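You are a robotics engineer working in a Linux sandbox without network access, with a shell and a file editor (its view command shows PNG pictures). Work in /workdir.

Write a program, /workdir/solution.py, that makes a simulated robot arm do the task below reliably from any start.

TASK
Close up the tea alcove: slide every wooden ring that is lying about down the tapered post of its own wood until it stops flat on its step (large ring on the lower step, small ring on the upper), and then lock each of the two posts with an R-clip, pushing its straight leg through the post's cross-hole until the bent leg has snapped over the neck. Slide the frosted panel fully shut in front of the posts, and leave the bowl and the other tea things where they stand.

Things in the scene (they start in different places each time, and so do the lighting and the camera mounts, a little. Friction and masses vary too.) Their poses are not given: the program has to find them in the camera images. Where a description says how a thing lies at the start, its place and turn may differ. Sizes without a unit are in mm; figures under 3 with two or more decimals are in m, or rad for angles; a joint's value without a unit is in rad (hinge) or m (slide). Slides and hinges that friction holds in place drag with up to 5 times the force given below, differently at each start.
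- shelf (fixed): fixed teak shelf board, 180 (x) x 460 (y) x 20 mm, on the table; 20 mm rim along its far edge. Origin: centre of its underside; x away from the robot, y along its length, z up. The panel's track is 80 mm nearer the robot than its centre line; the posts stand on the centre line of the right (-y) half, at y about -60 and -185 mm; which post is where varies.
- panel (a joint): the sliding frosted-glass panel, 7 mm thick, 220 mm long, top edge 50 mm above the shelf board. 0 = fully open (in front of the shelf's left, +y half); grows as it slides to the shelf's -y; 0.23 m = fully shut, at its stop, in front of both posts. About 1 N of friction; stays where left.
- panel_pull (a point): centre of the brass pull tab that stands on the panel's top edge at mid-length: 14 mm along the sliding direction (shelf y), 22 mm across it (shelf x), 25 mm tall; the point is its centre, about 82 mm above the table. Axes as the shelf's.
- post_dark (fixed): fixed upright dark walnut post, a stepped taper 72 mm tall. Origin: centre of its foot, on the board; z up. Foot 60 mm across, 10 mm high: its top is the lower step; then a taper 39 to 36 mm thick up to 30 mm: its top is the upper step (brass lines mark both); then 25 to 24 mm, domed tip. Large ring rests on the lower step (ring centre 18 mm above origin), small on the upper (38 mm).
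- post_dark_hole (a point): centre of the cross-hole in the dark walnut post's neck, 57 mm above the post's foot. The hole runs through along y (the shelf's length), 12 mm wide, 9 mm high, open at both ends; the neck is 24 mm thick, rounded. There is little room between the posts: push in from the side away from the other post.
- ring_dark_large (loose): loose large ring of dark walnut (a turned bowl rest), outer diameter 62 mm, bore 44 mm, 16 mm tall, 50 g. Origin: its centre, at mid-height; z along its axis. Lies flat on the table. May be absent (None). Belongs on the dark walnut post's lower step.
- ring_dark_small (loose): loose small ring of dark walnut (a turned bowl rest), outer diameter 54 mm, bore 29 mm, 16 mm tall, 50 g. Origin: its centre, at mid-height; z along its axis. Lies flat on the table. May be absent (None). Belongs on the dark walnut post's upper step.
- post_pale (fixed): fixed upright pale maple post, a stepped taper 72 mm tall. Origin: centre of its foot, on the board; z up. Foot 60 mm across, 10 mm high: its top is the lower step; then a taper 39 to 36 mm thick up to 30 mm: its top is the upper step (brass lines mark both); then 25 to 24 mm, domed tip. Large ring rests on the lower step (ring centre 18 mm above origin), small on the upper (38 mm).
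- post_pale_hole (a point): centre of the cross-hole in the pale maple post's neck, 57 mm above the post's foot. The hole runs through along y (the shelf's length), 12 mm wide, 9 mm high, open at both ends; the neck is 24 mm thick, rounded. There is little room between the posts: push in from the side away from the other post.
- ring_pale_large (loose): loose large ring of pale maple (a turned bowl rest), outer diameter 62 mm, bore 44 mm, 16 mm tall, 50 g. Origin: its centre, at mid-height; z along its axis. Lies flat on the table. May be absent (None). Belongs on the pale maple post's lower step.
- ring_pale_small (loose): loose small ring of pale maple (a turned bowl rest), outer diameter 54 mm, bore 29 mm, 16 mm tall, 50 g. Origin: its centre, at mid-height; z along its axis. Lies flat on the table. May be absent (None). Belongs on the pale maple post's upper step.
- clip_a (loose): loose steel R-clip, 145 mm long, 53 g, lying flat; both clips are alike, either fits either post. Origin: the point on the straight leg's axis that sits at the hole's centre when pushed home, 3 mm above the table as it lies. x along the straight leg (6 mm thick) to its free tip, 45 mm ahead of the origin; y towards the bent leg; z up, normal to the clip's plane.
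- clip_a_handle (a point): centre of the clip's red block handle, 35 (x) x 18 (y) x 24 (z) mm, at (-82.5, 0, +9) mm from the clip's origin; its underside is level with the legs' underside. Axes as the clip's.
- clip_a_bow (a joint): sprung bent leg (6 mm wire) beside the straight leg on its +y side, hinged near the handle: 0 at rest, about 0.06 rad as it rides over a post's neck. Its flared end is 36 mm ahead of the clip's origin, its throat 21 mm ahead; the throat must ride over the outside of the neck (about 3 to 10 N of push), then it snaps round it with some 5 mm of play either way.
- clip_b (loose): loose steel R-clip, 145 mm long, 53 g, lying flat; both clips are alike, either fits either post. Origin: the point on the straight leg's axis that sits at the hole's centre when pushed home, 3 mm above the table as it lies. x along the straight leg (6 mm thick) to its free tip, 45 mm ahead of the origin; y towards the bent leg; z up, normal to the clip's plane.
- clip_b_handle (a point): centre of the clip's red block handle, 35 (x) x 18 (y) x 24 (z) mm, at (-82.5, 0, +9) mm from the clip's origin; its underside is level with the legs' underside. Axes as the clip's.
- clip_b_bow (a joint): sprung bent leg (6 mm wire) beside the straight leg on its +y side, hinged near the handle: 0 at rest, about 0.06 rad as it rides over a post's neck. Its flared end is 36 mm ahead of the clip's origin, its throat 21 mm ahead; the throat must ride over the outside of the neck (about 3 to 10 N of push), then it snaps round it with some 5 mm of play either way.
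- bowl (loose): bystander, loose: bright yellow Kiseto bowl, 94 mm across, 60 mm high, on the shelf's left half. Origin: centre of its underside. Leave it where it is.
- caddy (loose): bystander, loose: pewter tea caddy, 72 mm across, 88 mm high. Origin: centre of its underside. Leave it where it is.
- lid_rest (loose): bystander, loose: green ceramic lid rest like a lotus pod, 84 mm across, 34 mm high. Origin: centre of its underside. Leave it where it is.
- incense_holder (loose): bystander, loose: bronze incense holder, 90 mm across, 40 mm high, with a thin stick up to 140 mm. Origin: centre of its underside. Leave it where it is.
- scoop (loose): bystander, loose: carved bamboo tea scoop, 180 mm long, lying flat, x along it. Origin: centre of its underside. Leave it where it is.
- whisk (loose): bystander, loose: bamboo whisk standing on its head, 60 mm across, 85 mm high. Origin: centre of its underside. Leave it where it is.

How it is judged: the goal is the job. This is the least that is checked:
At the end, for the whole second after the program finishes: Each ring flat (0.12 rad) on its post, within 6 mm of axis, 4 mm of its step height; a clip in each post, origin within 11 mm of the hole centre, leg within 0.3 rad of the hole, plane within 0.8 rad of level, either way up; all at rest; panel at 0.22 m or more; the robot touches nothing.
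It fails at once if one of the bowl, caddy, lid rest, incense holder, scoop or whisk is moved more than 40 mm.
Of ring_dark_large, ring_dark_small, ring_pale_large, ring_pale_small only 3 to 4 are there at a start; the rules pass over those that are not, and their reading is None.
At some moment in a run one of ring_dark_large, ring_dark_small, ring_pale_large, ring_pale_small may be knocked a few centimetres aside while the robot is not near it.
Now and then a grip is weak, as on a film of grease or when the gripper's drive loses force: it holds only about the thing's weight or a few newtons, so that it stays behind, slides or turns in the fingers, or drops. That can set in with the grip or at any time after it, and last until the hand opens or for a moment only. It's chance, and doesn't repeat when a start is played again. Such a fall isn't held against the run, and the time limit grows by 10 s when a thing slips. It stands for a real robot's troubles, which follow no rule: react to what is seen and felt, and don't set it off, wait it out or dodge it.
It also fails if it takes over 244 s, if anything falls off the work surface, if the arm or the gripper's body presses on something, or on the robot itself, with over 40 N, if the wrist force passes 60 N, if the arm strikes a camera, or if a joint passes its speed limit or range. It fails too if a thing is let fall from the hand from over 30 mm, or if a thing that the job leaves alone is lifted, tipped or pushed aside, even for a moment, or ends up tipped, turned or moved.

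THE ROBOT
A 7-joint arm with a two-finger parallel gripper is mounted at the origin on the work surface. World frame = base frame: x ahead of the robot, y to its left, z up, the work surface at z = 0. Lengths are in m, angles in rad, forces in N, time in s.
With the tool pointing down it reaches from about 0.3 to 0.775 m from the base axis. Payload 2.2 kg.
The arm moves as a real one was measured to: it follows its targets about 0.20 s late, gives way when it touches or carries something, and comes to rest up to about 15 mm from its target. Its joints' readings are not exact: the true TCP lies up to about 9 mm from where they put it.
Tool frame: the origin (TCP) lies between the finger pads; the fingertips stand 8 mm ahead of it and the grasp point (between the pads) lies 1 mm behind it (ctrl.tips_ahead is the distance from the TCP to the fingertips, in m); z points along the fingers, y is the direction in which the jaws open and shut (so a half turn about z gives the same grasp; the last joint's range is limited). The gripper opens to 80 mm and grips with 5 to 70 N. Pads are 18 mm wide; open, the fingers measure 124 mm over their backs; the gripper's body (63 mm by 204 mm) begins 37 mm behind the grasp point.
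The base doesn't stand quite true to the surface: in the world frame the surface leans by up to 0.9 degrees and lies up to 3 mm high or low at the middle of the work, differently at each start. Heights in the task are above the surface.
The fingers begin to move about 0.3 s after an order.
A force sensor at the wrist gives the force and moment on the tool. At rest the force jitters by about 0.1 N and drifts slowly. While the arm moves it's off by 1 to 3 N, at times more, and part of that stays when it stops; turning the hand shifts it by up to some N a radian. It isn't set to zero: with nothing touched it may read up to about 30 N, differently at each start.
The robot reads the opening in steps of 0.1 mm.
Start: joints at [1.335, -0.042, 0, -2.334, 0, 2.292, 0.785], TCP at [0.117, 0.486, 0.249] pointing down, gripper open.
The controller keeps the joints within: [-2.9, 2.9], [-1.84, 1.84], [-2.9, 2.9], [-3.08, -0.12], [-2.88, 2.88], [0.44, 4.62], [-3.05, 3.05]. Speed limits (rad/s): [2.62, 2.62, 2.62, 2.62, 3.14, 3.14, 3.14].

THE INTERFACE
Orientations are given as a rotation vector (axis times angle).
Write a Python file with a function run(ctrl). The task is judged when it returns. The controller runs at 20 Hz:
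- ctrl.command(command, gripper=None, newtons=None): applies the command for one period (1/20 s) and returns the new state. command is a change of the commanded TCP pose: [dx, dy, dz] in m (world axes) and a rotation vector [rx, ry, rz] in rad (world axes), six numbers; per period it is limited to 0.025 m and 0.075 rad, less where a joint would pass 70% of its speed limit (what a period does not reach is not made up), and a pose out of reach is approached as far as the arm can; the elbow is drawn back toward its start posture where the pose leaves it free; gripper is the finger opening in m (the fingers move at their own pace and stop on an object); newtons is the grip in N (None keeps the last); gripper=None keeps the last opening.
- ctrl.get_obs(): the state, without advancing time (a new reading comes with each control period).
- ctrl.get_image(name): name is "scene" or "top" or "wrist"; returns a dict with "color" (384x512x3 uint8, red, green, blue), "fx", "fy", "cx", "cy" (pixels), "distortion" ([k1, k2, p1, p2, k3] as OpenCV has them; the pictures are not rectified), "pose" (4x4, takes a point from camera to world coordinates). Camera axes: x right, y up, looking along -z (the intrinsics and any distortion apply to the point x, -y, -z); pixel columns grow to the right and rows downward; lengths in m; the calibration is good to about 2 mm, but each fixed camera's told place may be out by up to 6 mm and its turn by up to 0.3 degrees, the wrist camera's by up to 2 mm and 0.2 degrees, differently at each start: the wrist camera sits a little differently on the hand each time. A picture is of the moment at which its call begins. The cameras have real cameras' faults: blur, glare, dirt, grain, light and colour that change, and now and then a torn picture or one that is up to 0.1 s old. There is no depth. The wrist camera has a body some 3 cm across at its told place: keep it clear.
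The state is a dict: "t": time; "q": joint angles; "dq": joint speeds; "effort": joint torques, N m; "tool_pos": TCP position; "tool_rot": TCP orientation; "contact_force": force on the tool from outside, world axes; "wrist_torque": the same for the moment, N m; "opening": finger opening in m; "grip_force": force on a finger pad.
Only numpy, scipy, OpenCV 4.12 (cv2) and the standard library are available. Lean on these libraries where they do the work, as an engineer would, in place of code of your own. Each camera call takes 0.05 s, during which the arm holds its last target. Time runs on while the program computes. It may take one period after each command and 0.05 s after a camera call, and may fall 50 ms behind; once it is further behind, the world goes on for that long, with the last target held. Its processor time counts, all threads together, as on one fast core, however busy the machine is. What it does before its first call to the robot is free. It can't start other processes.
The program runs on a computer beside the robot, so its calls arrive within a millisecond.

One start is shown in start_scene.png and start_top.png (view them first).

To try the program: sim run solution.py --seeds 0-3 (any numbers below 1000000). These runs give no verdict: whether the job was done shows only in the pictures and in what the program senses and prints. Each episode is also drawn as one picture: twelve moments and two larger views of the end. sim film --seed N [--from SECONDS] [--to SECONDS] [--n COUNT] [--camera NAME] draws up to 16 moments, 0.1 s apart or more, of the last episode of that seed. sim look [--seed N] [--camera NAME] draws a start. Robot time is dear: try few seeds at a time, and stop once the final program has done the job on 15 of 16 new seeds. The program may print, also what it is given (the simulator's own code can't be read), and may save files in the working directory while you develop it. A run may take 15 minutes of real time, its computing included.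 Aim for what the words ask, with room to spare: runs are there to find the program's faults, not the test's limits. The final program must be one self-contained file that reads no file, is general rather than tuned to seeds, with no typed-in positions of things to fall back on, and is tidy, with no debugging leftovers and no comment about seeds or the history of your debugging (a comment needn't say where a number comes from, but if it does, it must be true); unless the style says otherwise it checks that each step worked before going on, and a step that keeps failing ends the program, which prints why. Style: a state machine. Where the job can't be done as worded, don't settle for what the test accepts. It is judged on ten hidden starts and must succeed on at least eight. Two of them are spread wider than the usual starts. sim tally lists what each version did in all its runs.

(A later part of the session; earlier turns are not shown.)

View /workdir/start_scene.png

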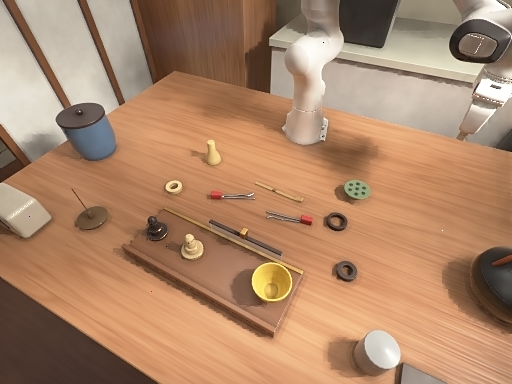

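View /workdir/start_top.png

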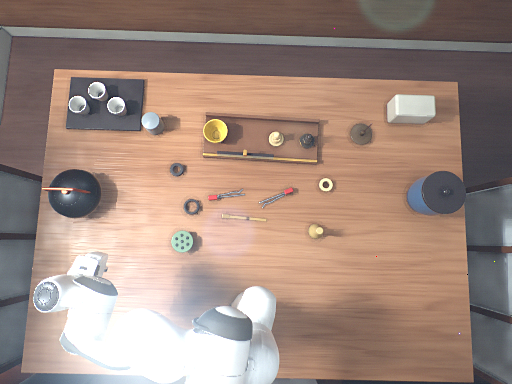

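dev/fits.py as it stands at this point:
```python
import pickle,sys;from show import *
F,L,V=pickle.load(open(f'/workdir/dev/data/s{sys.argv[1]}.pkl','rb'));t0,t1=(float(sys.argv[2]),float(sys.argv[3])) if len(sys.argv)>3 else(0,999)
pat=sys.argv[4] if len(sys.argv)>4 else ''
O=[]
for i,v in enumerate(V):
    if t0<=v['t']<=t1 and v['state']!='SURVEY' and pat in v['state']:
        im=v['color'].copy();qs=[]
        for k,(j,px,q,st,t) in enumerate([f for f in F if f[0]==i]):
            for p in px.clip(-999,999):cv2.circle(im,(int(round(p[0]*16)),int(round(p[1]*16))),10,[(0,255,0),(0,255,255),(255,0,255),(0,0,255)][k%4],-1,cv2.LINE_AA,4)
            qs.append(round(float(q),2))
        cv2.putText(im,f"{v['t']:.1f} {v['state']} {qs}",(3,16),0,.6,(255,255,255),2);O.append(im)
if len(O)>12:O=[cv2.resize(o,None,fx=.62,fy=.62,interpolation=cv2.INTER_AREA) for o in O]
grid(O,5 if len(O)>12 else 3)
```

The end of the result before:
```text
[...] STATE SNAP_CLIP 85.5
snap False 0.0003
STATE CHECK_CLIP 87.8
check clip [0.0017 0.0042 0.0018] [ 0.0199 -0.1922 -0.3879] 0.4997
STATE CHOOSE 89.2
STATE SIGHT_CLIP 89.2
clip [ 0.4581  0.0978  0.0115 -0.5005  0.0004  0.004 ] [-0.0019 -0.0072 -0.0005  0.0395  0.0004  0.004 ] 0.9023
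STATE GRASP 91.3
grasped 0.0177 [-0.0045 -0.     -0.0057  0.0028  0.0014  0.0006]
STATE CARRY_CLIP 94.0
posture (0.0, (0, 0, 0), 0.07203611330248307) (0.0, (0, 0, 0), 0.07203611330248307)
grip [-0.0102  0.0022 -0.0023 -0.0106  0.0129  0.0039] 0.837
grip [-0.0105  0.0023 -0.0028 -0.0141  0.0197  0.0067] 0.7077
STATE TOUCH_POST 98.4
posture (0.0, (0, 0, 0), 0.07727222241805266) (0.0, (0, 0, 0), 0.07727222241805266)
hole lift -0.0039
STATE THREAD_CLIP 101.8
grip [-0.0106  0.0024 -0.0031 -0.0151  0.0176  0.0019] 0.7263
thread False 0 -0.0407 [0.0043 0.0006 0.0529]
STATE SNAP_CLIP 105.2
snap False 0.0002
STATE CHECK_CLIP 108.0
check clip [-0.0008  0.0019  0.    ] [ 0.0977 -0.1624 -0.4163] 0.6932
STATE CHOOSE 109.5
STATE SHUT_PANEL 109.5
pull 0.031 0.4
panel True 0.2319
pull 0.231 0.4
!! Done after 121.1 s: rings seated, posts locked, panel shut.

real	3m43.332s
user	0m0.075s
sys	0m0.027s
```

View /workdir/pics/film_37_1.png

```bash
cd /workdir/dev; python3 fits.py 1 0 60; cp ../m.png ../m2.png; python3 fits.py 1 71 130
```

View /workdir/m2.png

View /workdir/m.png

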